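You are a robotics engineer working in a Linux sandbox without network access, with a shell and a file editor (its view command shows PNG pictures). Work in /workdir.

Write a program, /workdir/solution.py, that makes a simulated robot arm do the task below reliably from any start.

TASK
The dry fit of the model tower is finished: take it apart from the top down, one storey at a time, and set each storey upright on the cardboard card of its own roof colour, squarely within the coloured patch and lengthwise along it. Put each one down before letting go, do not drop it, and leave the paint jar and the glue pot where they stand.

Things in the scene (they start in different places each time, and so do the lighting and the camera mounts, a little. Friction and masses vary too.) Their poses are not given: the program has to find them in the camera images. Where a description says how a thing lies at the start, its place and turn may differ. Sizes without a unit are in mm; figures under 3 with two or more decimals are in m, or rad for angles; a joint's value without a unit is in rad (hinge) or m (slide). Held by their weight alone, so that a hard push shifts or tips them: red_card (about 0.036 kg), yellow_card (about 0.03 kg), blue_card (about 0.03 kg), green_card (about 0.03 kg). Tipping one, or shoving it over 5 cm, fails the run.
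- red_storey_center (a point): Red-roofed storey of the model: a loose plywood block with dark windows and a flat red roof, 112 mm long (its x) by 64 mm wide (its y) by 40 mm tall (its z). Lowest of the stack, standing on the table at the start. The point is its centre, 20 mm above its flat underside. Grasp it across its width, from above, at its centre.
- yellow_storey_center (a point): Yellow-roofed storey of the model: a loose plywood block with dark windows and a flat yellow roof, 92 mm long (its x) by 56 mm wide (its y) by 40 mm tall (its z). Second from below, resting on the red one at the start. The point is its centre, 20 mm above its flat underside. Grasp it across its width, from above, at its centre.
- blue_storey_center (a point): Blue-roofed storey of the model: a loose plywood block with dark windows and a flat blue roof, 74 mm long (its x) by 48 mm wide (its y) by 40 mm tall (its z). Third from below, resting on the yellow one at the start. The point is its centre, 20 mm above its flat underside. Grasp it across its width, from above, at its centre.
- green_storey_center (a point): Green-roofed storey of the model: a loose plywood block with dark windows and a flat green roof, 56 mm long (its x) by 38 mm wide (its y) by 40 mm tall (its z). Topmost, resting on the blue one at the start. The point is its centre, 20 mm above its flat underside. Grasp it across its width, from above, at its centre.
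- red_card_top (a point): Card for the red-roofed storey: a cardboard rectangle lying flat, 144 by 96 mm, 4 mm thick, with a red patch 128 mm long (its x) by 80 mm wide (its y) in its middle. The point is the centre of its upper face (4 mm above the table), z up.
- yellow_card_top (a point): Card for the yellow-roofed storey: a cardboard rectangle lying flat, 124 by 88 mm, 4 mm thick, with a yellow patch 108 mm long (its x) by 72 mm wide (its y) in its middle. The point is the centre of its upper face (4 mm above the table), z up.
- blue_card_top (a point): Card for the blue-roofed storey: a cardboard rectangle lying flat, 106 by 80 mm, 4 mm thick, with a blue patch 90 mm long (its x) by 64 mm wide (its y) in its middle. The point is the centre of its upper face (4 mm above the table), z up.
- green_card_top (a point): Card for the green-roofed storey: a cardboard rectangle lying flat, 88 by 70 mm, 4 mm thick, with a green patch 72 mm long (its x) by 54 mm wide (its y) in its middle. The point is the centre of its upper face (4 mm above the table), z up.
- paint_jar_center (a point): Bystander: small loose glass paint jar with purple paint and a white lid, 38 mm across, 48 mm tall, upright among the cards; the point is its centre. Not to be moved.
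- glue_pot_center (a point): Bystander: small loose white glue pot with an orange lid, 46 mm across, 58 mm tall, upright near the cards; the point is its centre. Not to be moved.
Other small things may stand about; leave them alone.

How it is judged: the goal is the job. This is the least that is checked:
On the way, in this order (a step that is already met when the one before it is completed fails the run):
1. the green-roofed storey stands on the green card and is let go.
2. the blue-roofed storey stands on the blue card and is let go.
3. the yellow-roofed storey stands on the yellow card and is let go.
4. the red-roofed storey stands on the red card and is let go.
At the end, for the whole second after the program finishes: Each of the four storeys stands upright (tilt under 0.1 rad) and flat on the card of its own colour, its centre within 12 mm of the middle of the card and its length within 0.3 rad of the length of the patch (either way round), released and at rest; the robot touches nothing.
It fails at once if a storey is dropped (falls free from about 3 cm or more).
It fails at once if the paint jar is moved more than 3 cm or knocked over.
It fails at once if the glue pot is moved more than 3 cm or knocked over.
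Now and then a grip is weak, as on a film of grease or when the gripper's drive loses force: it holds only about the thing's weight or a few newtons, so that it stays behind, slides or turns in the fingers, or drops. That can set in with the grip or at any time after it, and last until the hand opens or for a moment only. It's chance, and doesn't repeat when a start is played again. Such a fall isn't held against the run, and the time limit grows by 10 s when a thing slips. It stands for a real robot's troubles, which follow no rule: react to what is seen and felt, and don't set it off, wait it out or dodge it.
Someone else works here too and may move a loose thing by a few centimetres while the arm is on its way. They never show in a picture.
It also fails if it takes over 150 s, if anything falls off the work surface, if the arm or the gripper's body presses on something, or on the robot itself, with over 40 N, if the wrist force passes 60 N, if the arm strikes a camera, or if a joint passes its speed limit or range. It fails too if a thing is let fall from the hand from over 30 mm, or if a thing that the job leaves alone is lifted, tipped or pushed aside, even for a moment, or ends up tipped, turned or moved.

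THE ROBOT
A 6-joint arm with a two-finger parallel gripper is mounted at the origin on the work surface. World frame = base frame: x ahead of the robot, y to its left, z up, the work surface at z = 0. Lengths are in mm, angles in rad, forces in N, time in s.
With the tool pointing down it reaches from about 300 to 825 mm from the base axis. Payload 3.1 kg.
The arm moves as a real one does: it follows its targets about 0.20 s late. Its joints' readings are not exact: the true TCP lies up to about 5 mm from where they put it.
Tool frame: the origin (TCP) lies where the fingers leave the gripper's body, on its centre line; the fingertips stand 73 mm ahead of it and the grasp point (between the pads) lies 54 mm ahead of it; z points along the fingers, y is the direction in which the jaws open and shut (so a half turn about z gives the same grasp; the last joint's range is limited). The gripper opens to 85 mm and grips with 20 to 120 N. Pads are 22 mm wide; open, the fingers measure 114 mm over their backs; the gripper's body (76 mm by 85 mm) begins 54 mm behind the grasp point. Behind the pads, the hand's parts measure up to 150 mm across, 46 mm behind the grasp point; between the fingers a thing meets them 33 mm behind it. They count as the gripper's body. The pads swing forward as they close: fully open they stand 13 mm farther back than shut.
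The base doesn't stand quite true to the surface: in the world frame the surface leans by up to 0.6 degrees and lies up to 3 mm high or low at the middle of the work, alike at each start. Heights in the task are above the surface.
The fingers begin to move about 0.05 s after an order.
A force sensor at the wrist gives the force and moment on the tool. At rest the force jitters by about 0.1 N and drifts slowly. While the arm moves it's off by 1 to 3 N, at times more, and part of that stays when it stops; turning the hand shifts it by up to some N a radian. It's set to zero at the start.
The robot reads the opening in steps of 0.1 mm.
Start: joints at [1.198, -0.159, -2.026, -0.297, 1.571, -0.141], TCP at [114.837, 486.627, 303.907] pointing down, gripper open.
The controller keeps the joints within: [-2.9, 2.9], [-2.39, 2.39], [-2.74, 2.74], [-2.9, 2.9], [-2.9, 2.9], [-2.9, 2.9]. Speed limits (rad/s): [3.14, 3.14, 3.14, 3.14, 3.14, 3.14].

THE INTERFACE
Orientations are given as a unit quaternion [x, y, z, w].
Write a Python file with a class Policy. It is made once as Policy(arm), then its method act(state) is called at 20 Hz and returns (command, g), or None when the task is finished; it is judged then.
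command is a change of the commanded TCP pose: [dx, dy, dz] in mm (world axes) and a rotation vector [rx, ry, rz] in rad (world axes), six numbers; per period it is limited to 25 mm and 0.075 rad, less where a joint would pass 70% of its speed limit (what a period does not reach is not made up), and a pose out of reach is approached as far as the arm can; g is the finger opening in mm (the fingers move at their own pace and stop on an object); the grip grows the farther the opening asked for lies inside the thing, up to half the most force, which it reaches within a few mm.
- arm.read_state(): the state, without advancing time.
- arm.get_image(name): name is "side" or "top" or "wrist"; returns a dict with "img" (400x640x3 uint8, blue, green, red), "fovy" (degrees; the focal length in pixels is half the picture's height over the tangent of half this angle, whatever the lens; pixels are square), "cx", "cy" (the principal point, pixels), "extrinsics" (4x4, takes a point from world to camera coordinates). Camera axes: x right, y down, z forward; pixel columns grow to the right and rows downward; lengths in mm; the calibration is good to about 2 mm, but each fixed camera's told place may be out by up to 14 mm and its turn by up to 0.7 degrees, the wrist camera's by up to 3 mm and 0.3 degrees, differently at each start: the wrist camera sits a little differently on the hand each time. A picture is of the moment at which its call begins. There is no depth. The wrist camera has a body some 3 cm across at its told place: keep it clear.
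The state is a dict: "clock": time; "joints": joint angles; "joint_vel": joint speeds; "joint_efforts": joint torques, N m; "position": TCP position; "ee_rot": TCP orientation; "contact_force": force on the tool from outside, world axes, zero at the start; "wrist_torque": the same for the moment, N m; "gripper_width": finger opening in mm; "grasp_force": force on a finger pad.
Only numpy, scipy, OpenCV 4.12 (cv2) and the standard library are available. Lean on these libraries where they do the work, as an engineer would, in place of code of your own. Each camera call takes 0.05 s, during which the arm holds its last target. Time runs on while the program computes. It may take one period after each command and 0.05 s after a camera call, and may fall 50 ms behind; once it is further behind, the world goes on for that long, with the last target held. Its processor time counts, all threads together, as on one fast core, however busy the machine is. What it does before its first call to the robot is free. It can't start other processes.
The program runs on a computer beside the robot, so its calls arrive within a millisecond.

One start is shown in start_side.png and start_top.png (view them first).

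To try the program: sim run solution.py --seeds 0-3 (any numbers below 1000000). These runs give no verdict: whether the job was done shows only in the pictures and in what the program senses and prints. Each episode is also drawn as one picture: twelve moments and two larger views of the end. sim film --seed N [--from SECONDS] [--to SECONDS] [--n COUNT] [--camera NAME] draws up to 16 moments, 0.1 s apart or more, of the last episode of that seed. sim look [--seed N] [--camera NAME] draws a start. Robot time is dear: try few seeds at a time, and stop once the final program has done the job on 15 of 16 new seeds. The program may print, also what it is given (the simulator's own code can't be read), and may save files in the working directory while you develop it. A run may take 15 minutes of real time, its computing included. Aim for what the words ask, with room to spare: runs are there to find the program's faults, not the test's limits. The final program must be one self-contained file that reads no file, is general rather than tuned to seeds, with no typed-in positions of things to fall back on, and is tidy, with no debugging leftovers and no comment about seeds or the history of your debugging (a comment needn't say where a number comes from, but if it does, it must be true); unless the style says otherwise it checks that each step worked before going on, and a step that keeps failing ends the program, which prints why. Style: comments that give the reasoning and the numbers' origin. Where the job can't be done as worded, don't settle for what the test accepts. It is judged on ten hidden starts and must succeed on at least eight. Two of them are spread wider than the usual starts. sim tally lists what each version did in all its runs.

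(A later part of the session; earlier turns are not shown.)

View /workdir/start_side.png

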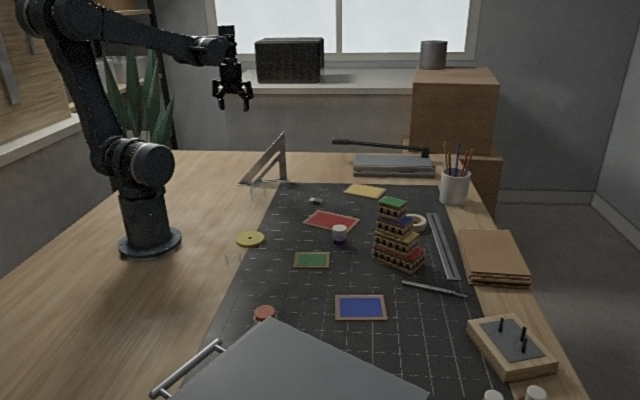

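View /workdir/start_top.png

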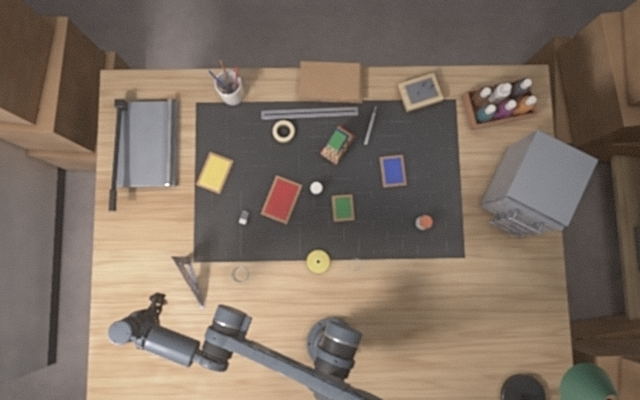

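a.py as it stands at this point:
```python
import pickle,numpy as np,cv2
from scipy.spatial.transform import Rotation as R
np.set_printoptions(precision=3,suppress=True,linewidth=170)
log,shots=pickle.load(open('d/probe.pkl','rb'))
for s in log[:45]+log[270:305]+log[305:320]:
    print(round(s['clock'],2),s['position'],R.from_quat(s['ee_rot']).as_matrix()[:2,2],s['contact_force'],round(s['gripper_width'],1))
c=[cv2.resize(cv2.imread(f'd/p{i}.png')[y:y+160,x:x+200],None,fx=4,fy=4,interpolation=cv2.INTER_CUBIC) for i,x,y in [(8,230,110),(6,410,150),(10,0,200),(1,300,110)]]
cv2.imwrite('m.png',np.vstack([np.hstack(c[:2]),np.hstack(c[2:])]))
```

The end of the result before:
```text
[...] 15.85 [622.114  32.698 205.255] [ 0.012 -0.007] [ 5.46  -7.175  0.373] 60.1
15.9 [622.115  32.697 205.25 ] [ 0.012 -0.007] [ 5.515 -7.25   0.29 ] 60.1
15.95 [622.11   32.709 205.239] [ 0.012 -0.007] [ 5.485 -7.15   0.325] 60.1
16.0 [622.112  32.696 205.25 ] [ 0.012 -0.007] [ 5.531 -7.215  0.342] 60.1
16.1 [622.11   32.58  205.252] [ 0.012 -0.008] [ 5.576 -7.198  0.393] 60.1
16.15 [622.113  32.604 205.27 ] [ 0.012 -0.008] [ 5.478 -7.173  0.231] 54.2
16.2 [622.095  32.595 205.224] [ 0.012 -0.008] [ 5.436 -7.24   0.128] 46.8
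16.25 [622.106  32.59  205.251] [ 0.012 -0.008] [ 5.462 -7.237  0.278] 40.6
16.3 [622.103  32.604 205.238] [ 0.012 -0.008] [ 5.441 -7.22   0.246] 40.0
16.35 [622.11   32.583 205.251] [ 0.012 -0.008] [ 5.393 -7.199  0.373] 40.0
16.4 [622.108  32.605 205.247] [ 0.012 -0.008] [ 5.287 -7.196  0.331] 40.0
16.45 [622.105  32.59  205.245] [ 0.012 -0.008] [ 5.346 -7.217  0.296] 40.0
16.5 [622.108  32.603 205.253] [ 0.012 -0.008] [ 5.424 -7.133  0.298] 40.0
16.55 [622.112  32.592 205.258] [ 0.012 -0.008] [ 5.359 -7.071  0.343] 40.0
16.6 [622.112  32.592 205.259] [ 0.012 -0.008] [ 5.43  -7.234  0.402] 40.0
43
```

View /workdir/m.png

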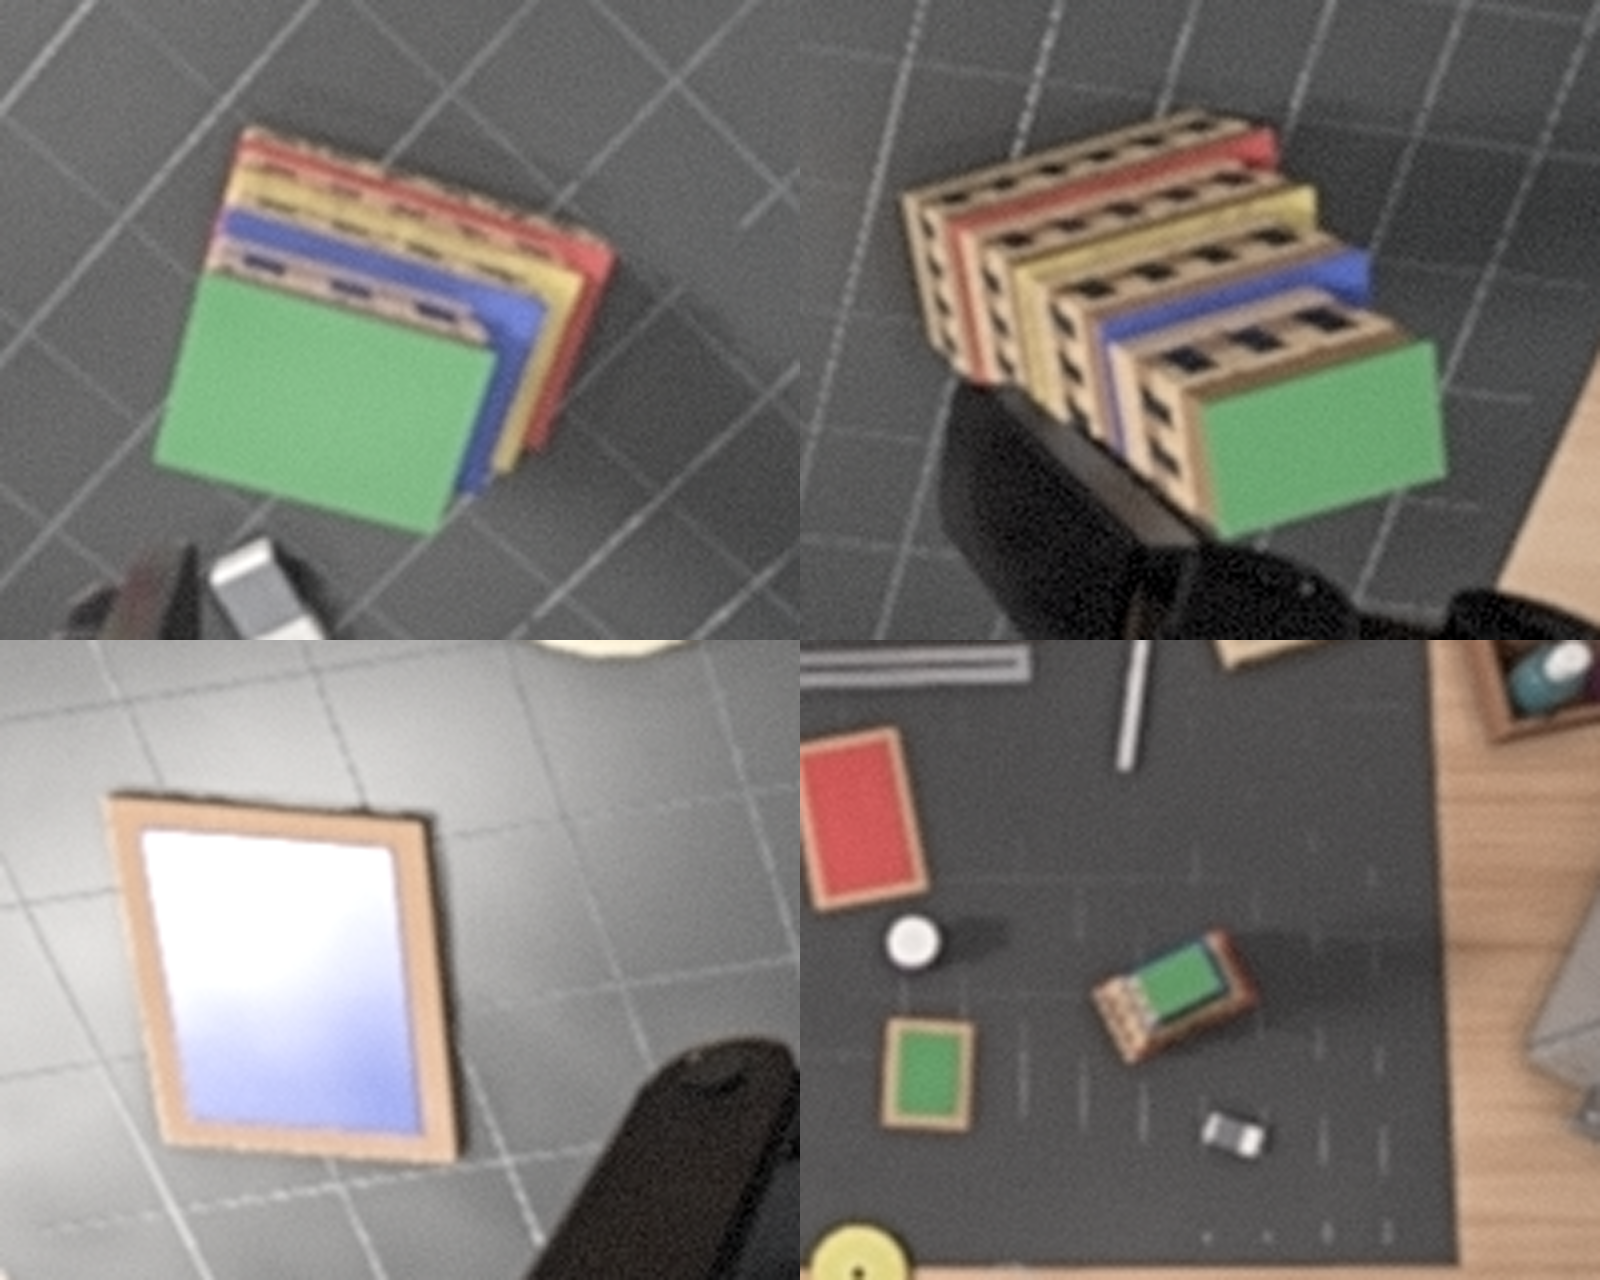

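```bash
cd /workdir; python3 -c "
import cv2,numpy as np
ims=[cv2.imread(f'pics/look_{i}.png') for i in range(11,43)]
c=[i[60:300,150:510] for i in ims]
cv2.imwrite('m.png',np.vstack([np.hstack(c[k*5:k*5+5]) for k in range(6)]))
"
```

View /workdir/m.png

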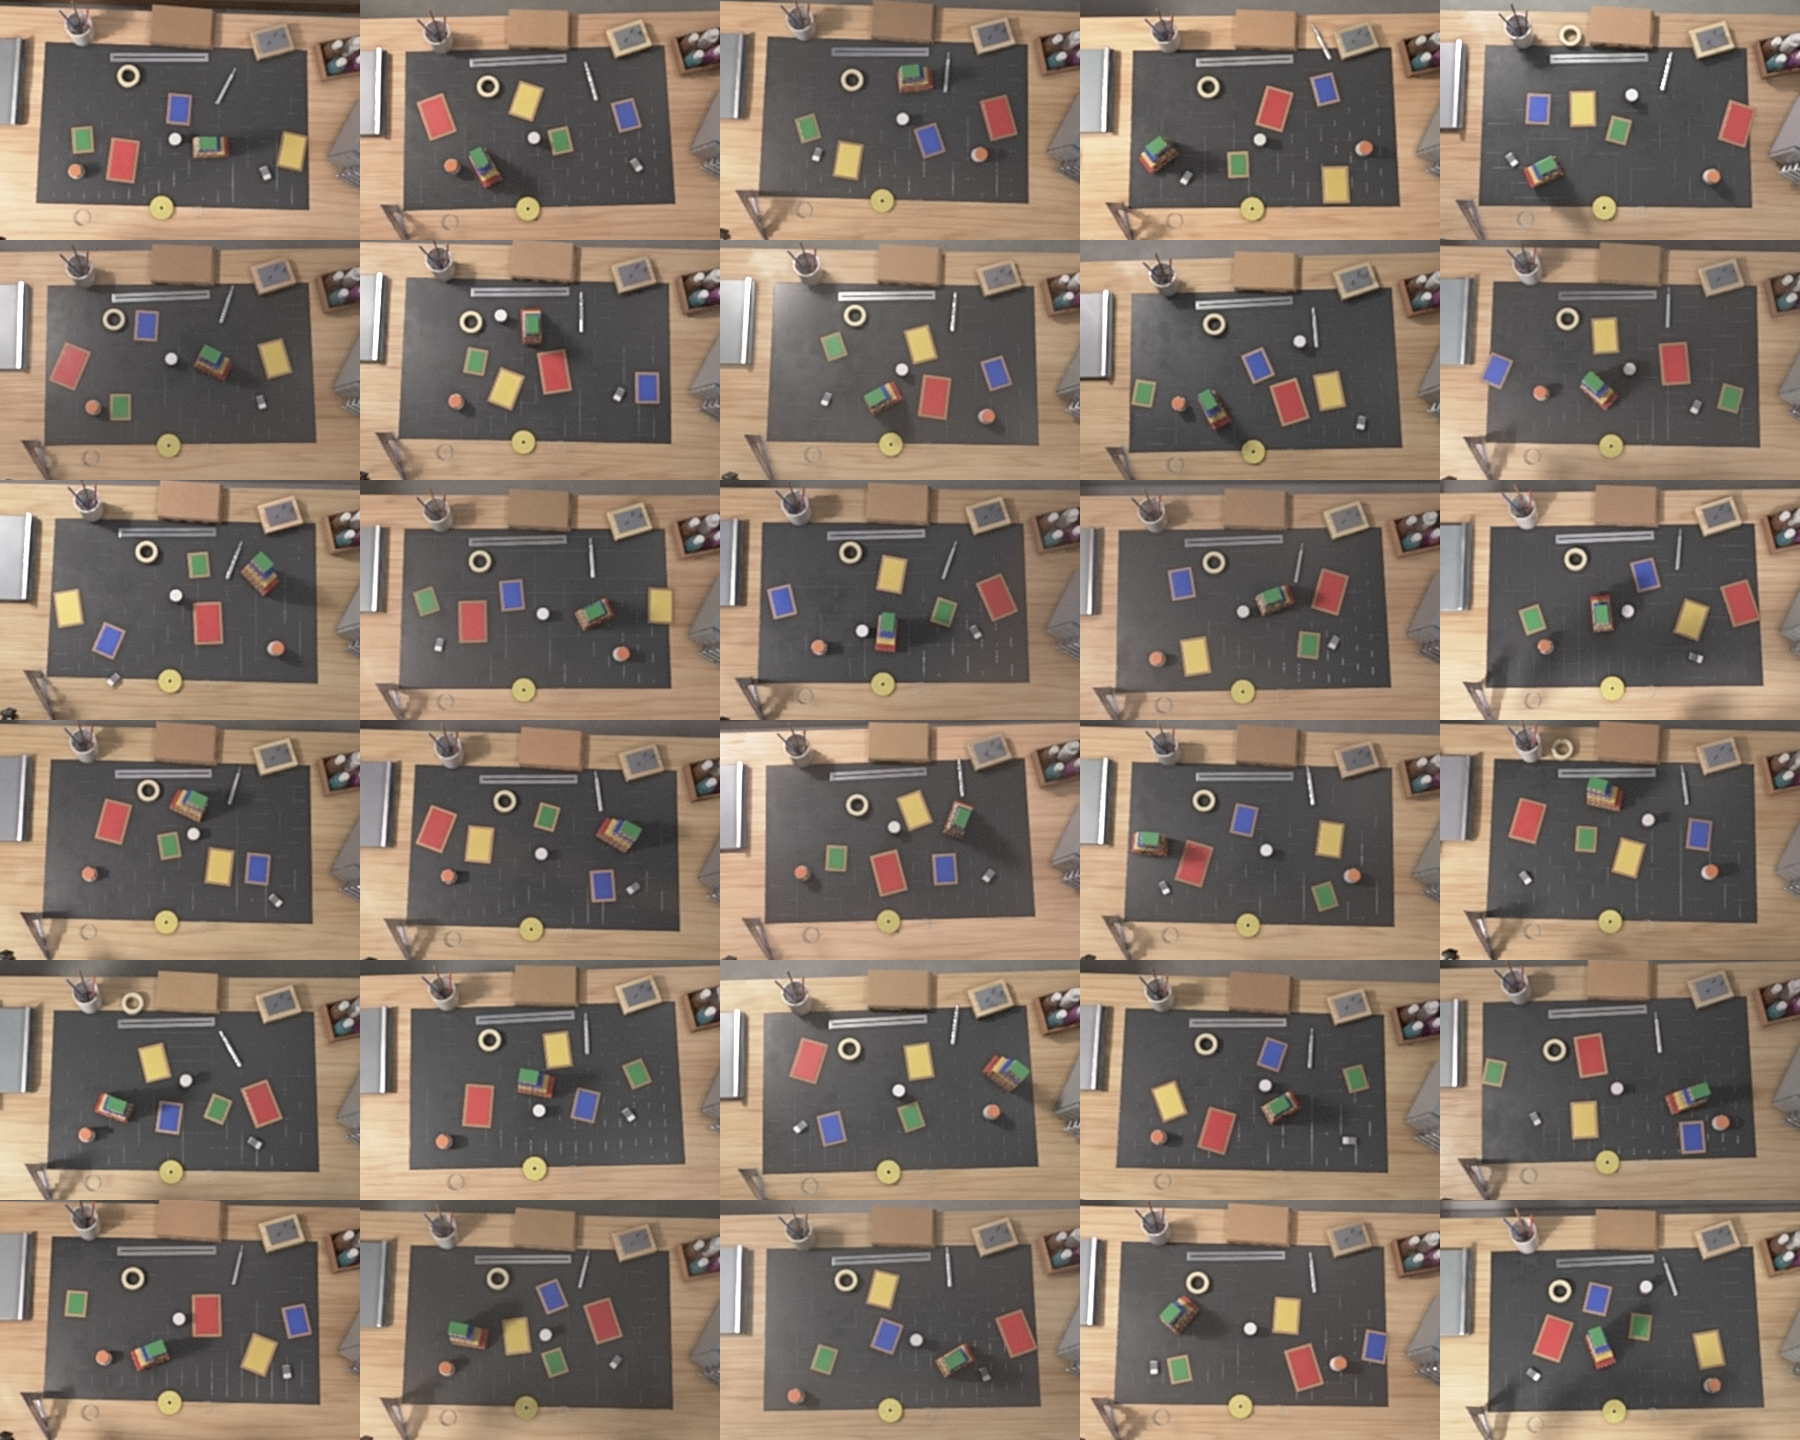

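```bash
cd /workdir; cat > a.py <<'E'
import numpy as np,cv2,glob
fs=[f'pics/look_{i}.png' for i in list(range(1,9))+list(range(11,43))]
def hist(ims):
    H=np.zeros((256,180))
    for im in ims:
        hsv=cv2.cvtColor(cv2.GaussianBlur(im,(3,3),0),cv2.COLOR_BGR2HSV).reshape(-1,3)
        hsv=hsv[hsv[:,2]>70]
        np.add.at(H,(hsv[:,1],(hsv[:,0].astype(int)+20)%180),1)
    v=cv2.applyColorMap((np.log1p(H)/np.log1p(H.max())*255*1.2).clip(0,255).astype(np.uint8),cv2.COLORMAP_TURBO)
    v=cv2.resize(v,None,fx=8,fy=2,interpolation=0)
    for h in range(0,180,10): cv2.putText(v,str((h-20)%180),(h*8,500),0,.5,(255,255,255));cv2.line(v,(h*8,0),(h*8,512),(90,90,90))
    for s in range(0,256,50): cv2.putText(v,str(s),(0,s*2),0,.5,(255,255,255))
    return v
cv2.imwrite('m.png',np.vstack([hist([cv2.imread(f)[110:260,190:470] for f in fs]),hist([cv2.imread(f'd/p{i}.png') for i in range(4,11)])]))
E
python3 a.py
```

View /workdir/m.png

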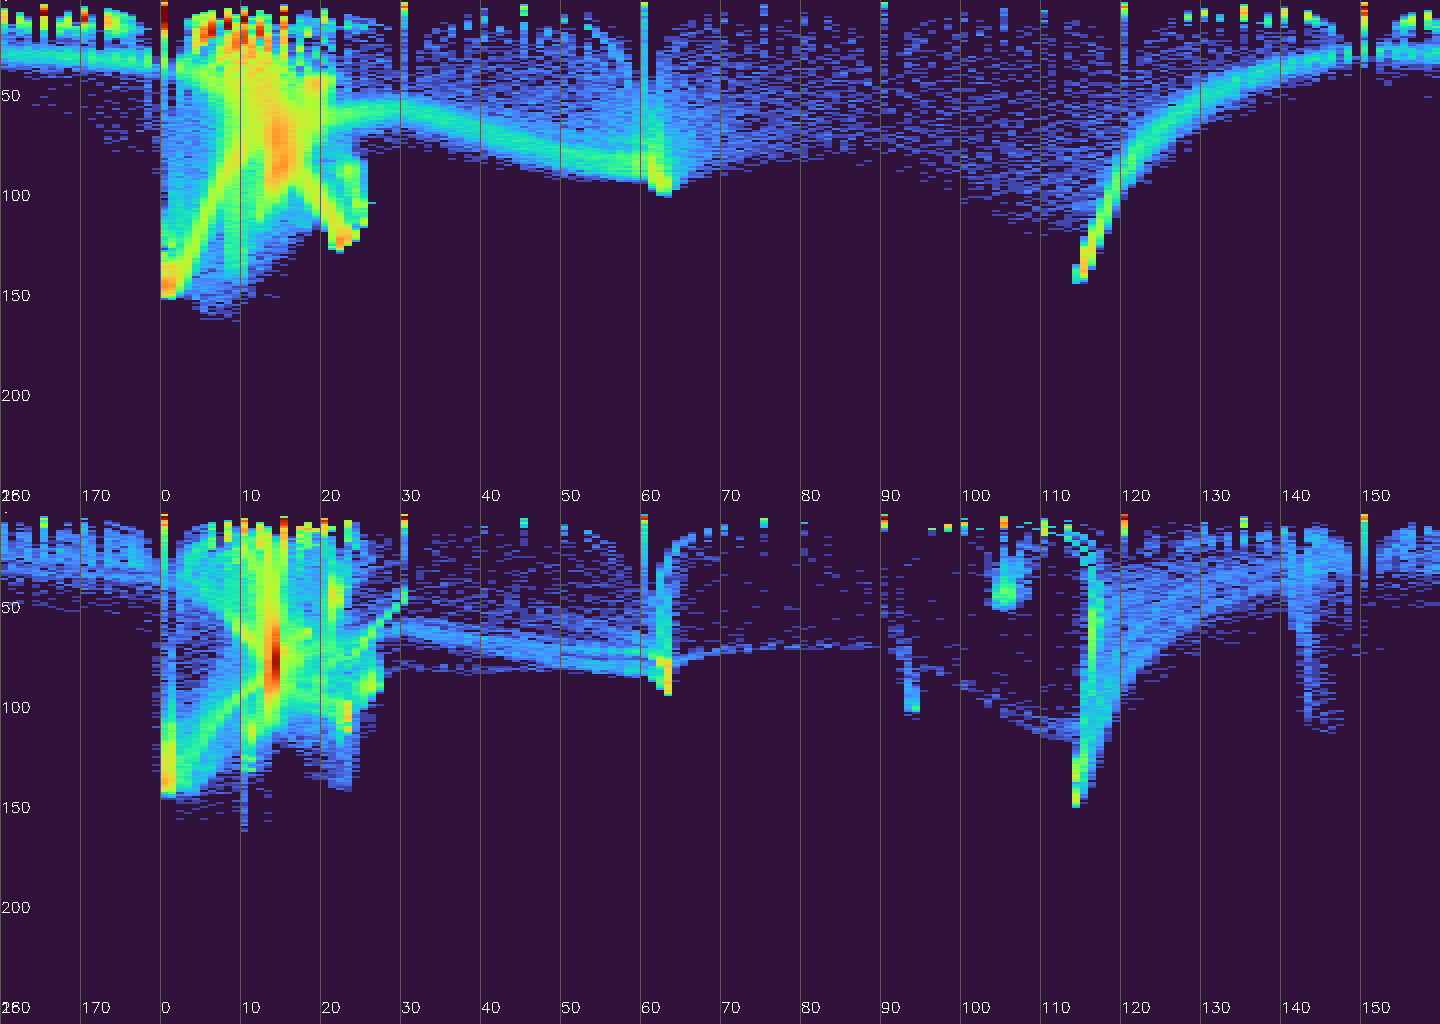

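```bash
cd /workdir; cat > vis.py <<'E'
import cv2
import numpy as np
from scipy.optimize import least_squares
from scipy.spatial.transform import Rotation

cv2.setNumThreads(1)

# ---- The things (mm, from the task description) ----
ORDER = ("green", "blue", "yellow", "red")
ROOF = {"green": (56, 38), "blue": (74, 48), "yellow": (92, 56), "red": (112, 64)}
PATCH = {colour: (l + 16, w + 16) for colour, (l, w) in ROOF.items()}
STOREY_H = 40.0
CARD_H = 4.0

# Paint as (hue, hue tolerance, least saturation) in OpenCV's HSV units. Sample
# pictures put red at hue 1, yellow at 23 (up to 30 when overexposed), green at
# 62, blue at 115, and cardboard and plywood at 14, between red and yellow.
PAINT = {"red": (0, 6, 45), "yellow": (26, 7, 45), "green": (62, 20, 30), "blue": (116, 12, 40)}


def pose_of(position, heading=0.0):
    """4x4 pose of a level frame whose x axis points along `heading`."""
    pose = np.eye(4)
    pose[:3, :3] = Rotation.from_euler("z", heading).as_matrix()
    pose[:3, 3] = position
    return pose


def apply(pose, points):
    return np.asarray(points, float) @ pose[:3, :3].T + pose[:3, 3]


def heading_of(pose):
    return np.arctan2(pose[1, 0], pose[0, 0])


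def tilt_of(pose):
    return np.arccos(min(1.0, abs(pose[2, 2])))


def fold(angle):
    """The angle modulo a half turn, in [-pi/2, pi/2): either way round is alike."""
    return (angle + np.pi / 2) % np.pi - np.pi / 2


def storey_corners(colour, roof):
    length, width = ROOF[colour]
    return apply(roof, [(x * length / 2, y * width / 2, z)
                        for x in (-1, 1) for y in (-1, 1) for z in (0, -STOREY_H)])


class View:
    """One calibrated picture, and the search for painted rectangles in it."""

    def __init__(self, shot):
        self.bgr = cv2.GaussianBlur(shot["img"], (0, 0), 0.7)
        self.hsv = cv2.cvtColor(self.bgr, cv2.COLOR_BGR2HSV)
        focal = self.bgr.shape[0] / 2 / np.tan(np.radians(shot["fovy"]) / 2)
        intrinsics = np.array([[focal, 0, shot["cx"]], [0, focal, shot["cy"]], [0, 0, 1]])
        self.matrix = intrinsics @ np.asarray(shot["extrinsics"], float)[:3]

    def project(self, points):
        uvw = points @ self.matrix[:, :3].T + self.matrix[:, 3]
        return uvw[:, :2] / uvw[:, 2:]

    def flatten(self, image, frame, step, shape):
        """Resample `image` on a grid in the xy plane of `frame`, centred on its origin."""
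        cols, rows = shape
        grid = np.array([[step, 0, -step * (cols - 1) / 2], [0, step, -step * (rows - 1) / 2],
                         [0, 0, 0], [0, 0, 1]])
        return cv2.warpPerspective(image, self.matrix @ frame @ grid, shape,
                                   flags=cv2.INTER_LINEAR | cv2.WARP_INVERSE_MAP)

    def evidence(self, colour, hidden=None):
        """Per pixel: 1 paint, 0.5 bleached by glare, -1 something else, 0 unknown.

        `hidden` holds the corners of a solid that stands in the line of sight.
        """
        hue, tolerance, least = PAINT[colour]
        h, s, v = cv2.split(self.hsv)
        off = np.abs((h.astype(np.int16) - hue + 90) % 180 - 90)
        evidence = np.full(h.shape, -1, np.float32)
        evidence[(s < 45) & (v > 200)] = 0.5
        evidence[(off <= tolerance) & (s >= least) & (v > 50)] = 1
        if hidden is not None:
            hull = cv2.convexHull(np.round(self.project(hidden)).astype(np.int32))
            cv2.fillConvexPoly(evidence, hull, 0)
            cv2.polylines(evidence, [hull], True, 0, 5)
        return evidence

    def search(self, evidence, size, centre, radius, headings, step=2.0):
        """Best level rectangle near `centre` and at its height, as (score, pose).

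        The score is 1 for paint all over the inside and none in a 6 mm band
        around it, and 0 for a featureless place.
        """
        band = 6.0
        n = int((2 * radius + size[0] + 2 * band) / step) | 1
        axis = (np.arange(n) - (n - 1) / 2) * step
        too_far = np.hypot(*np.meshgrid(axis, axis)) > radius
        boxes = [tuple(int((side + 2 * grow) / step) | 1 for side in size) for grow in (-band, 0, band)]
        a0, a1, a2 = (box[0] * box[1] for box in boxes)
        best = (-1.0, None)
        for heading in headings:
            frame = pose_of(centre, heading)
            flat = self.flatten(evidence, frame, step, (n, n))
            s0, s1, s2 = (cv2.boxFilter(flat, -1, box, normalize=False) for box in boxes)
            score = s0 / (4 * a0) + (s1 - s0) / (4 * (a1 - a0)) - (s2 - s1) / (2 * (a2 - a1))
            score[too_far] = -1
            _, top, _, (col, row) = cv2.minMaxLoc(score)
            if top > best[0]:
                best = (top, frame @ pose_of((axis[col], axis[row], 0)))
        return best

    def edges(self, evidence, pose, points, normals, reach):
        """Look along the outline's normals, `reach` pixels each way, for the paint's edge."""
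        at = self.project(apply(pose, points))
        along = self.project(apply(pose, points + np.cross(normals, (0, 0, 1)))) - at
        out = along[:, ::-1] * (1, -1) / np.linalg.norm(along, axis=1, keepdims=True)
        out *= np.sign(np.sum(out * (self.project(apply(pose, points + normals)) - at), axis=1))[:, None]
        offsets = np.arange(-reach - 2.5, reach + 2.6, 0.5)
        grid = (at[:, None] + offsets[:, None] * out[:, None]).astype(np.float32)
        colours = cv2.remap(self.bgr, grid, None, cv2.INTER_LINEAR).astype(float)
        paint = cv2.remap(evidence, grid, None, cv2.INTER_NEAREST)
        # Colour change over 2 pixels, where there is paint 2.5 pixels inside and none as far outside.
        change = np.linalg.norm(colours[:, 7:-3] - colours[:, 3:-7], axis=2)
        inside, outside = paint[:, :-10], paint[:, 10:]
        gated = change * ((inside > 0) & (outside < inside) & (outside != 0))
        rows, k = np.arange(len(at)), gated[:, 1:-1].argmax(axis=1) + 1
        left, peak, right = (change[rows, k + i] for i in (-1, 0, 1))
        shift = np.clip((right - left) / (2 * np.maximum(2 * peak - left - right, 1e-3)), -1, 1)
        found = gated[rows, k] > 10     # several times the pixel noise
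        visible = np.all(paint[:, len(offsets) // 2 + np.array([-5, 5])] != 0, axis=1)
        return at + (offsets[k + 5] + shift / 2)[:, None] * out, out, found, visible

    def fit(self, evidence, size, start, may_tilt=False):
        """Fit a rectangle's pose to the paint's edges, beginning at `start`.

        Its apparent size gives the height. Returns the pose and the share of
        the visible outline that has an edge within a pixel; the share is 0
        unless both an end and a long side were seen, which it takes to fix a pose.
        """
        points, normals = [], []
        for axis in (0, 1):
            for sign in (-1, 1):
                half = size[1 - axis] / 2 - 2
                for t in np.linspace(-half, half, int(half)):
                    points.append((sign * size[0] / 2, t, 0) if axis == 0 else (t, sign * size[1] / 2, 0))
                    normals.append(sign * np.eye(3)[axis])
        points, normals = np.array(points), np.array(normals)

        def moved(q):
            change = pose_of(q[:3])
            change[:3, :3] = cv2.Rodrigues(np.array([*q[4:], 0, 0][:2] + [q[3]]) / 100)[0]
            return start @ change

        def misses(q):
            return np.sum((self.project(apply(moved(q), points)) - edge) * out, axis=1)

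        q = np.zeros(6 if may_tilt else 4)      # mm and hundredths of a radian
        for reach in (7, 4, 2):
            edge, out, found, visible = self.edges(evidence, moved(q), points, normals, reach)
            if found.sum() < 12:
                return start, 0.0
            # The weak pull towards the start settles what too few edges leave open.
            q = least_squares(lambda q: np.r_[misses(q)[found], 0.1 * q[2:]], q, loss="soft_l1",
                              f_scale=reach / 10, max_nfev=10).x
        good = found & (np.abs(misses(q)) < 1.0)
        ends = normals[:, 0] != 0
        if min(good[ends].sum(), good[~ends].sum()) < 5:
            return start, 0.0
        return moved(q), (good & visible).sum() / max(visible.sum(), 1)
E
cat > a.py <<'E'
from vis import *
import pickle,time
np.set_printoptions(precision=1,suppress=True)
log,shots=pickle.load(open('d/probe.pkl','rb'))
ALL=np.arange(-np.pi/2,np.pi/2,np.pi/30)
def topfind(v):
    r={}
    for c in ORDER:
        r[c]=v.search(v.evidence(c),PATCH[c],(550,0,4),560,ALL,4.)
    l,w=PATCH['green']
    hid=apply(r['green'][1],[(x*l/2,y*w/2,0) for x in(-1,1) for y in(-1,1)])
    r['roof']=v.search(v.evidence('green',hid),ROOF['green'],(550,0,160),560,ALL,4.)
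    return r
t=time.time();r=topfind(View(shots[0][2]));print(time.time()-t)
for c,(s,p) in r.items():
    print(c,round(s,2),p[:3,3],heading_of(p))
    col,size=(c,PATCH[c]) if c!='roof' else ('green',ROOF['green'])
    for n,st,im in shots:
        if n!='wrist':continue
        t=time.time();v=View(im);e=v.evidence(col)
        s,q=v.search(e,size,p[:3,3],60,heading_of(p)+np.arange(-.4,.41,.08))
        if s<.3: continue
        t1=time.time();q2,sup=v.fit(e,size,q);t2=time.time();q3,sup3=v.fit(e,size,q,True)
        print('   %.2f'%s,q[:3,3],q2[:3,3],'%.3f sup %.2f'%(heading_of(q2),sup),q3[:3,3],'tilt %.3f'%tilt_of(q3),'%.3f %.3f'%(t1-t,t2-t1))
out=[]
for i in list(range(1,9))+list(range(11,43)):
    sh=dict(shots[0][2]);sh['img']=cv2.imread(f'pics/look_{i}.png');v=View(sh);r=topfind(v)
    print(i,[round(s,2) for s,p in r.values()],[int(np.hypot(*p[:2,3])) for s,p in r.values()])
    im=sh['img'].copy()
    for c,(s,p) in r.items():
        l,w=PATCH.get(c,ROOF['green'])
        cv2.polylines(im,[v.project(apply(p,[(l/2,w/2,0),(-l/2,w/2,0),(-l/2,-w/2,0),(l/2,-w/2,0)])).round().astype(np.int32)],True,(255,255,0) if c!='roof' else (255,0,255))
    out.append(im[90:280,170:490])
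cv2.imwrite('m.png',np.vstack([np.hstack(out[k*5:k*5+5]) for k in range(8)]))
E
python3 a.py
```

View /workdir/m.png

```text
0.6521415710449219
green 0.67 [ 519.3 -234.8    4. ] -1.047197551196598
   0.39 [ 460.8 -245.5    4. ] [ 458.2 -246.8    4. ] -1.124 sup 0.38 [ 457.3 -246.4    4. ] tilt 0.139 0.013 0.086
blue 0.72 [577.8 337.9   4. ] -0.41887902047863984
   0.86 [562.3 333.7   4. ] [567.8 330.9  -4.9] -0.259 sup 1.00 [566.8 331.4  -3.1] tilt 0.011 0.014 0.046
   0.89 [562.3 333.7   4. ] [562.7 335.5   0.2] -0.264 sup 1.00 [562.7 335.5   0.2] tilt 0.009 0.015 0.043
   0.78 [561.9 340.1   4. ] [562.4 338.9   4.3] -0.273 sup 0.93 [562.5 340.3   2.9] tilt 0.029 0.016 0.055
   0.44 [561.5 346.4   4. ] [562.2 250.5  59.9] -0.259 sup 0.77 [562.5 324.6  16.3] tilt 0.161 0.015 0.068
   0.58 [559.9 340.6   4. ] [562.6 335.4   8.8] -0.266 sup 0.99 [561.3 338.4   6.1] tilt 0.020 0.015 0.049
   0.58 [559.5 340.1   4. ] [562.7 335.1   9. ] -0.265 sup 0.95 [561.3 338.4   6.2] tilt 0.020 0.017 0.057
   0.57 [559.9 340.6   4. ] [562.9 334.7   9.4] -0.265 sup 0.94 [561.2 338.8   5.8] tilt 0.022 0.019 0.045
   0.57 [559.9 340.6   4. ] [563.2 333.8  10.2] -0.262 sup 0.93 [561.4 338.3   6.2] tilt 0.023 0.017 0.055
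   0.57 [559.9 340.6   4. ] [563.2 334.   10.1] -0.264 sup 0.95 [561.5 338.2   6.4] tilt 0.022 0.017 0.049
yellow 0.72 [430.7 184.5   4. ] -0.41887902047863984
   0.87 [420.4 175.9   4. ] [417.  187.5  22.8] -0.401 sup 0.53 [415.7 184.   17.1] tilt 0.152 0.015 0.064
   0.92 [417.5 179.4   4. ] [418.  179.4   3.5] -0.397 sup 1.00 [418.1 179.3   3.2] tilt 0.019 0.016 0.050
   0.92 [416.5 182.    4. ] [418.6 181.5   7.2] -0.403 sup 1.00 [417.9 182.1   5.3] tilt 0.022 0.016 0.050
   0.89 [418.1 185.7   4. ] [419.6 181.7   9.4] -0.413 sup 1.00 [418.3 185.1   5.7] tilt 0.022 0.013 0.046
   0.39 [401.6 158.1   4. ] [356.8 180.7 -40.8] -0.587 sup 0.46 [367.1 176.3 -30.3] tilt 0.133 0.017 0.071
red 0.77 [660.1  39.8   4. ] 0.20943951023931828
   0.87 [648.   39.2   4. ] [649.9  35.2  -2.8] 0.189 sup 1.00 [649.3  36.5  -0.4] tilt 0.024 0.017 0.048
   0.89 [648.   39.2   4. ] [649.   38.7  -0.5] 0.183 sup 1.00 [648.9  38.5  -1.2] tilt 0.032 0.018 0.048
   0.60 [649.9  39.6   4. ] [649.4  37.8   6.6] 0.180 sup 0.99 [649.4  38.8   4.7] tilt 0.015 0.015 0.053
   0.90 [649.5  41.6   4. ] [649.1  39.    5.7] 0.182 sup 0.99 [649.3  39.9   4.7] tilt 0.009 0.019 0.049
   0.88 [648.   39.2   4. ] [648.6  38.2   1.6] 0.182 sup 1.00 [648.8  38.2   0.7] tilt 0.029 0.020 0.046
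   0.88 [648.   39.2   4. ] [648.6  38.2   1.5] 0.182 sup 1.00 [648.8  38.1   0.8] tilt 0.033 0.016 0.044
   0.86 [649.9  39.6   4. ] [648.6  38.2   1.5] 0.182 sup 1.00 [648.8  38.2   0.8] tilt 0.028 0.018 0.055
   0.88 [648.   39.2   4. ] [648.5  38.2   1.5] 0.182 sup 1.00 [648.8  38.1   0.8] tilt 0.032 0.018 0.051
   0.88 [648.   39.2   4. ] [648.6  38.2   1.6] 0.182 sup 1.00 [648.8  38.1   0.8] tilt 0.031 0.016 0.043
roof 0.66 [426. -12. 160.] -1.1102230246251565e-15
   0.58 [484.   2. 160.] [469.6  -6.3 107.3] -0.055 sup 0.79 [472.7  -5.6 114. ] tilt 0.152 0.011 0.058
1 [0.67, 0.72, 0.72, 0.77, 0.66] [569, 669, 468, 661, 426]
2 [0.74, 0.71, 0.81, 0.79, 0.7] [621, 620, 557, 671, 669]
3 [0.77, 0.75, 0.82, 0.83, 0.64] [592, 513, 662, 592, 479]
4 [0.78, 0.83, 0.63, 0.77, 0.55] [728, 718, 511, 590, 639]
5 [0.75, 0.8, 0.73, 0.69, 0.61] [433, 477, 617, 527, 665]
6 [0.69, 0.75, 0.79, 0.8, 0.78] [619, 616, 543, 678, 478]
7 [0.77, 0.81, 0.56, 0.78, 0.6] [548, 647, 696, 654, 465]
8 [0.76, 0.83, 0.53, 0.75, 0.57] [538, 468, 576, 634, 431]
11 [0.72, 0.8, 0.82, 0.73, 0.58] [595, 610, 602, 472, 486]
12 [0.76, 0.7, 0.75, 0.85, 0.64] [488, 659, 641, 678, 484]
13 [0.71, 0.79, 0.73, 0.75, 0.57] [626, 511, 466, 673, 704]
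14 [0.66, 0.7, 0.86, 0.79, 0.59] [431, 715, 438, 613, 567]
15 [0.73, 0.83, 0.6, 0.79, 0.57] [538, 668, 624, 686, 467]
16 [0.72, 0.77, 0.81, 0.67, 0.64] [605, 701, 662, 663, 437]
17 [0.72, 0.79, 0.76, 0.72, 0.68] [604, 599, 485, 536, 655]
18 [0.7, 0.75, 0.76, 0.81, 0.55] [653, 620, 631, 462, 434]
19 [0.7, 0.73, 0.72, 0.8, 0.69] [470, 552, 524, 440, 563]
20 [0.75, 0.8, 0.55, 0.76, 0.62] [578, 677, 659, 592, 486]
21 [0.76, 0.75, 0.68, 0.71, 0.62] [766, 494, 658, 501, 654]
22 [0.72, 0.82, 0.77, 0.75, 0.58] [686, 595, 689, 546, 531]
23 [0.73, 0.8, 0.78, 0.84, 0.63] [504, 693, 663, 670, 523]
24 [0.74, 0.8, 0.73, 0.74, 0.54] [450, 681, 435, 649, 566]
25 [0.77, 0.82, 0.77, 0.54, 0.65] [582, 666, 561, 700, 503]
26 [0.69, 0.73, 0.83, 0.75, 0.68] [718, 542, 500, 675, 525]
27 [0.74, 0.68, 0.78, 0.73, 0.74] [688, 470, 590, 701, 615]
28 [0.69, 0.73, 0.81, 0.84, 0.64] [545, 497, 679, 459, 641]
29 [0.69, 0.78, 0.75, 0.67, 0.58] [443, 641, 623, 539, 645]
30 [0.74, 0.74, 0.87, 0.69, 0.67] [774, 651, 512, 711, 555]
31 [0.72, 0.76, 0.54, 0.79, 0.67] [529, 444, 272, 567, 467]
32 [0.78, 0.84, 0.54, 0.86, 0.55] [589, 509, 704, 524, 640]
33 [0.77, 0.84, 0.53, 0.88, 0.59] [447, 464, 665, 708, 677]
34 [0.7, 0.77, 0.73, 0.69, 0.64] [662, 662, 584, 423, 469]
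35 [0.73, 0.77, 0.78, 0.78, 0.67] [603, 450, 451, 663, 687]
36 [0.73, 0.78, 0.84, 0.78, 0.55] [715, 697, 527, 595, 458]
37 [0.8, 0.71, 0.72, 0.8, 0.72] [610, 655, 523, 608, 415]
38 [0.71, 0.82, 0.63, 0.72, 0.67] [501, 517, 678, 660, 450]
39 [0.69, 0.7, 0.8, 0.82, 0.56] [484, 625, 596, 438, 634]
40 [0.75, 0.8, 0.67, 0.78, 0.6] [525, 647, 560, 556, 527]
41 [0.68, 0.78, 0.72, 0.88, 0.57] [633, 618, 616, 466, 456]
42 [0.73, 0.75, 0.82, 0.88, 0.66] [515, 572, 658, 506, 632]
```

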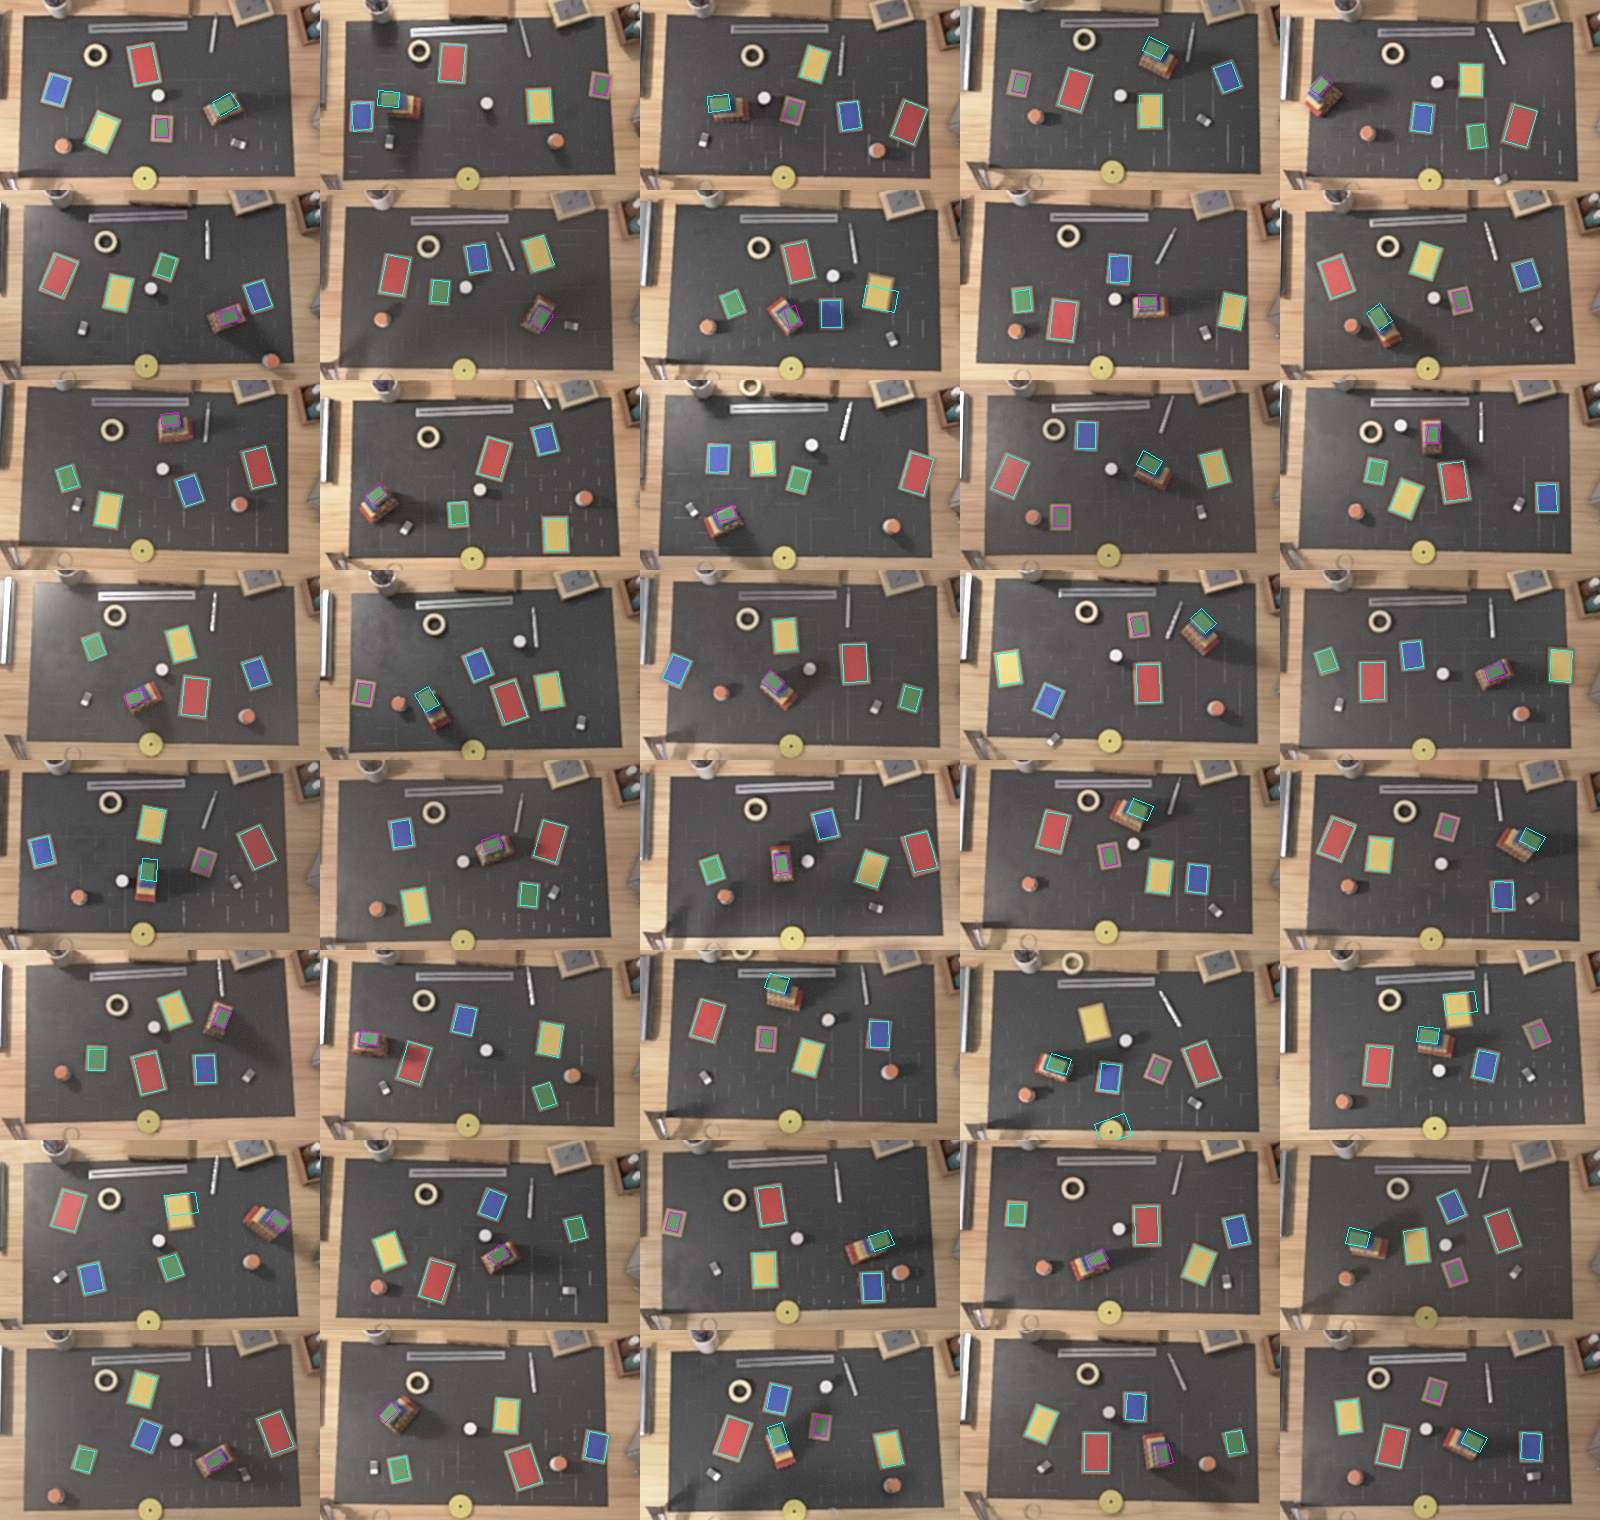

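```bash
cd /workdir; cat > a.py <<'E'
from vis import *
import pickle,time
np.set_printoptions(precision=1,suppress=True,linewidth=200)
log,shots=pickle.load(open('d/probe.pkl','rb'))
ALL=np.arange(-np.pi/2,np.pi/2,np.pi/20)
PAINT['yellow']=(27,6,45)
def cor(p,s): return apply(p,[(x*s[0]/2,y*s[1]/2,0) for x in(-1,1) for y in(-1,1)])
for i in list(range(1,9))+list(range(11,43)):
    sh=dict(shots[0][2]);sh['img']=cv2.imread(f'pics/look_{i}.png');v=View(sh)
    r={c:v.search(v.evidence(c),PATCH[c],(550,0,4),560,ALL,4.) for c in ORDER}
    g2=v.search(v.evidence('green',cor(r['green'][1],PATCH['green'])),PATCH['green'],(550,0,4),560,ALL,4.)
    o=sum((v.evidence(c,cor(r[c][1],np.add(PATCH[c],16)))==1).astype(np.float32) for c in('red','blue'))
    cnt=[v.flatten(o,g[1],4.,(35,35)).sum() for g in(r['green'],g2)]
    uv=v.project(apply(r['yellow'][1],[(0,y,0) for y in (0,30,34,38,42,46)])).round().astype(int)
    print(i,[round(s,2) for s,p in r.values()],round(g2[0],2),np.array(cnt),v.hsv[uv[:,1],uv[:,0]].T.tolist())
E
python3 a.py
```

```text
1 [0.73, 0.71, 0.76, 0.78] 0.67 [66.  0.] [[25, 22, 20, 18, 16, 14], [110, 99, 91, 86, 80, 73], [236, 241, 229, 208, 157, 119]]
2 [0.72, 0.71, 0.6, 0.78] 0.64 [64.5  0. ] [[22, 22, 22, 21, 18, 17], [122, 119, 115, 110, 100, 93], [215, 218, 219, 217, 187, 161]]
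3 [0.74, 0.75, 0.58, 0.78] 0.69 [52.2  0. ] [[22, 19, 18, 17, 15, 13], [122, 102, 97, 89, 78, 59], [215, 193, 169, 141, 98, 78]]
4 [0.75, 0.83, 0.71, 0.77] 0.74 [36.  0.] [[22, 21, 20, 19, 18, 17], [122, 108, 103, 93, 82, 72], [214, 213, 204, 187, 167, 139]]
5 [0.74, 0.81, 0.71, 0.69] 0.67 [ 0.  45.9] [[23, 22, 20, 19, 16, 15], [119, 105, 101, 96, 80, 68], [221, 223, 208, 180, 118, 90]]
6 [0.69, 0.75, 0.64, 0.78] 0.6 [  0.  112.9] [[22, 20, 19, 16, 15, 13], [118, 100, 94, 79, 70, 48], [217, 215, 201, 146, 102, 85]]
7 [0.74, 0.81, 0.68, 0.86] 0.67 [ 0. 66.] [[22, 21, 21, 20, 18, 17], [121, 109, 103, 99, 86, 77], [194, 201, 195, 180, 133, 106]]
8 [0.73, 0.83, 0.76, 0.71] 0.67 [ 0. 73.] [[23, 22, 21, 20, 18, 17], [119, 113, 103, 98, 89, 75], [216, 216, 198, 175, 152, 125]]
11 [0.71, 0.8, 0.56, 0.71] 0.69 [ 0.  19.7] [[22, 21, 20, 20, 18, 17], [124, 118, 114, 107, 103, 97], [210, 212, 211, 198, 178, 153]]
12 [0.76, 0.7, 0.66, 0.85] 0.7 [75.  0.] [[23, 23, 21, 20, 19, 16], [120, 112, 105, 99, 94, 81], [226, 230, 230, 221, 203, 126]]
13 [0.71, 0.79, 0.67, 0.66] 0.67 [ 0.  23.2] [[23, 21, 20, 19, 16, 14], [119, 105, 99, 96, 80, 68], [219, 222, 211, 188, 131, 101]]
14 [0.64, 0.7, 0.58, 0.79] 0.63 [ 0.  42.8] [[22, 18, 16, 16, 14, 13], [123, 95, 84, 76, 69, 52], [209, 186, 164, 134, 100, 79]]
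15 [0.73, 0.83, 0.86, 0.79] 0.61 [ 0.  50.1] [[25, 24, 23, 21, 18, 16], [109, 103, 97, 91, 80, 71], [235, 238, 237, 226, 162, 125]]
16 [0.71, 0.77, 0.57, 0.62] 0.7 [67.3  0. ] [[22, 21, 21, 20, 19, 17], [121, 116, 111, 105, 98, 92], [188, 191, 191, 185, 169, 150]]
17 [0.71, 0.79, 0.66, 0.7] 0.68 [  0.  139.2] [[23, 22, 22, 20, 17, 16], [118, 110, 102, 93, 83, 78], [224, 228, 229, 226, 172, 138]]
18 [0.7, 0.75, 0.65, 0.86] 0.61 [ 0.  33.4] [[23, 22, 22, 21, 18, 17], [118, 112, 106, 102, 91, 83], [219, 223, 223, 218, 166, 136]]
19 [0.69, 0.73, 0.64, 0.8] 0.68 [61.7  0. ] [[22, 19, 19, 17, 15, 14], [121, 102, 97, 89, 80, 49], [203, 192, 174, 144, 111, 68]]
20 [0.75, 0.81, 0.69, 0.76] 0.72 [ 0.  47.3] [[22, 21, 20, 20, 17, 16], [121, 109, 103, 96, 81, 71], [213, 215, 208, 191, 133, 101]]
21 [0.74, 0.75, 0.81, 0.71] 0.7 [44.3  0. ] [[25, 23, 21, 17, 16, 13], [102, 93, 88, 77, 69, 58], [241, 244, 236, 183, 147, 119]]
22 [0.72, 0.8, 0.65, 0.75] 0.63 [ 0.  76.2] [[22, 20, 19, 17, 14, 13], [119, 102, 97, 80, 72, 50], [199, 188, 169, 118, 89, 71]]
23 [0.72, 0.8, 0.61, 0.77] 0.7 [ 0.  86.4] [[22, 22, 21, 20, 18, 18], [121, 120, 117, 104, 95, 87], [209, 210, 212, 202, 188, 165]]
24 [0.7, 0.8, 0.65, 0.74] 0.66 [ 0.  69.9] [[23, 20, 19, 17, 16, 14], [114, 94, 88, 81, 74, 63], [219, 214, 192, 167, 138, 110]]
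25 [0.77, 0.8, 0.6, 0.53] 0.66 [  0.  149.8] [[22, 20, 18, 16, 14, 13], [120, 103, 93, 79, 70, 50], [191, 189, 148, 116, 88, 71]]
26 [0.69, 0.74, 0.6, 0.72] 0.67 [35.5  0. ] [[22, 19, 16, 15, 14, 11], [122, 100, 89, 80, 63, 38], [217, 202, 140, 105, 81, 74]]
27 [0.73, 0.68, 0.56, 0.71] 0.63 [53.6  0. ] [[22, 17, 15, 14, 12, 11], [119, 95, 89, 84, 67, 50], [216, 190, 160, 125, 95, 86]]
28 [0.69, 0.73, 0.6, 0.76] 0.66 [ 0.  24.4] [[22, 20, 19, 17, 15, 11], [119, 97, 92, 87, 78, 44], [215, 205, 185, 159, 114, 82]]
29 [0.69, 0.79, 0.62, 0.67] 0.65 [ 0.  71.9] [[22, 21, 20, 19, 16, 14], [120, 107, 100, 94, 79, 72], [200, 202, 196, 181, 126, 96]]
30 [0.74, 0.74, 0.63, 0.69] 0.71 [43.1  0. ] [[23, 22, 22, 19, 18, 16], [121, 117, 113, 101, 96, 87], [219, 222, 224, 204, 178, 137]]
31 [0.72, 0.76, 0.78, 0.79] 0.67 [110.1   0. ] [[24, 22, 21, 19, 18, 17], [119, 104, 95, 87, 81, 75], [223, 229, 219, 191, 157, 116]]
32 [0.79, 0.82, 0.78, 0.75] 0.76 [44.1  0. ] [[23, 22, 21, 20, 19, 17], [119, 112, 105, 101, 97, 77], [220, 223, 221, 207, 179, 112]]
33 [0.77, 0.81, 0.86, 0.88] 0.73 [ 0.  57.9] [[24, 22, 21, 21, 19, 17], [117, 107, 99, 94, 86, 68], [222, 224, 216, 198, 171, 105]]
34 [0.68, 0.76, 0.72, 0.69] 0.63 [ 0.  68.2] [[24, 22, 20, 19, 18, 15], [115, 102, 96, 93, 89, 77], [228, 232, 218, 192, 161, 122]]
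35 [0.73, 0.77, 0.63, 0.86] 0.69 [53.6  0. ] [[22, 22, 21, 20, 19, 18], [119, 112, 108, 101, 93, 85], [214, 219, 220, 215, 202, 180]]
36 [0.73, 0.78, 0.57, 0.78] 0.73 [ 0.  51.7] [[22, 20, 18, 17, 15, 13], [123, 107, 99, 91, 82, 52], [207, 205, 185, 166, 124, 78]]
37 [0.83, 0.71, 0.63, 0.8] 0.63 [40.5  0. ] [[22, 20, 19, 18, 16, 14], [121, 98, 92, 84, 79, 44], [198, 189, 170, 142, 106, 76]]
38 [0.7, 0.82, 0.72, 0.72] 0.61 [ 0.  87.5] [[23, 22, 20, 19, 17, 15], [117, 109, 97, 93, 84, 72], [220, 222, 207, 183, 146, 117]]
39 [0.68, 0.7, 0.63, 0.82] 0.62 [ 0.  30.2] [[23, 22, 21, 20, 19, 16], [119, 111, 104, 99, 93, 82], [222, 228, 228, 217, 195, 128]]
40 [0.75, 0.8, 0.65, 0.78] 0.72 [80.7  0. ] [[22, 22, 21, 20, 19, 18], [118, 115, 109, 104, 100, 94], [212, 216, 217, 210, 192, 169]]
41 [0.68, 0.77, 0.68, 0.88] 0.67 [ 0.  34.2] [[23, 22, 21, 20, 19, 17], [115, 104, 98, 95, 87, 83], [221, 230, 228, 215, 178, 148]]
42 [0.73, 0.75, 0.62, 0.83] 0.68 [52.3  0. ] [[22, 22, 21, 19, 18, 17], [117, 111, 103, 96, 92, 86], [221, 223, 223, 209, 182, 149]]
```

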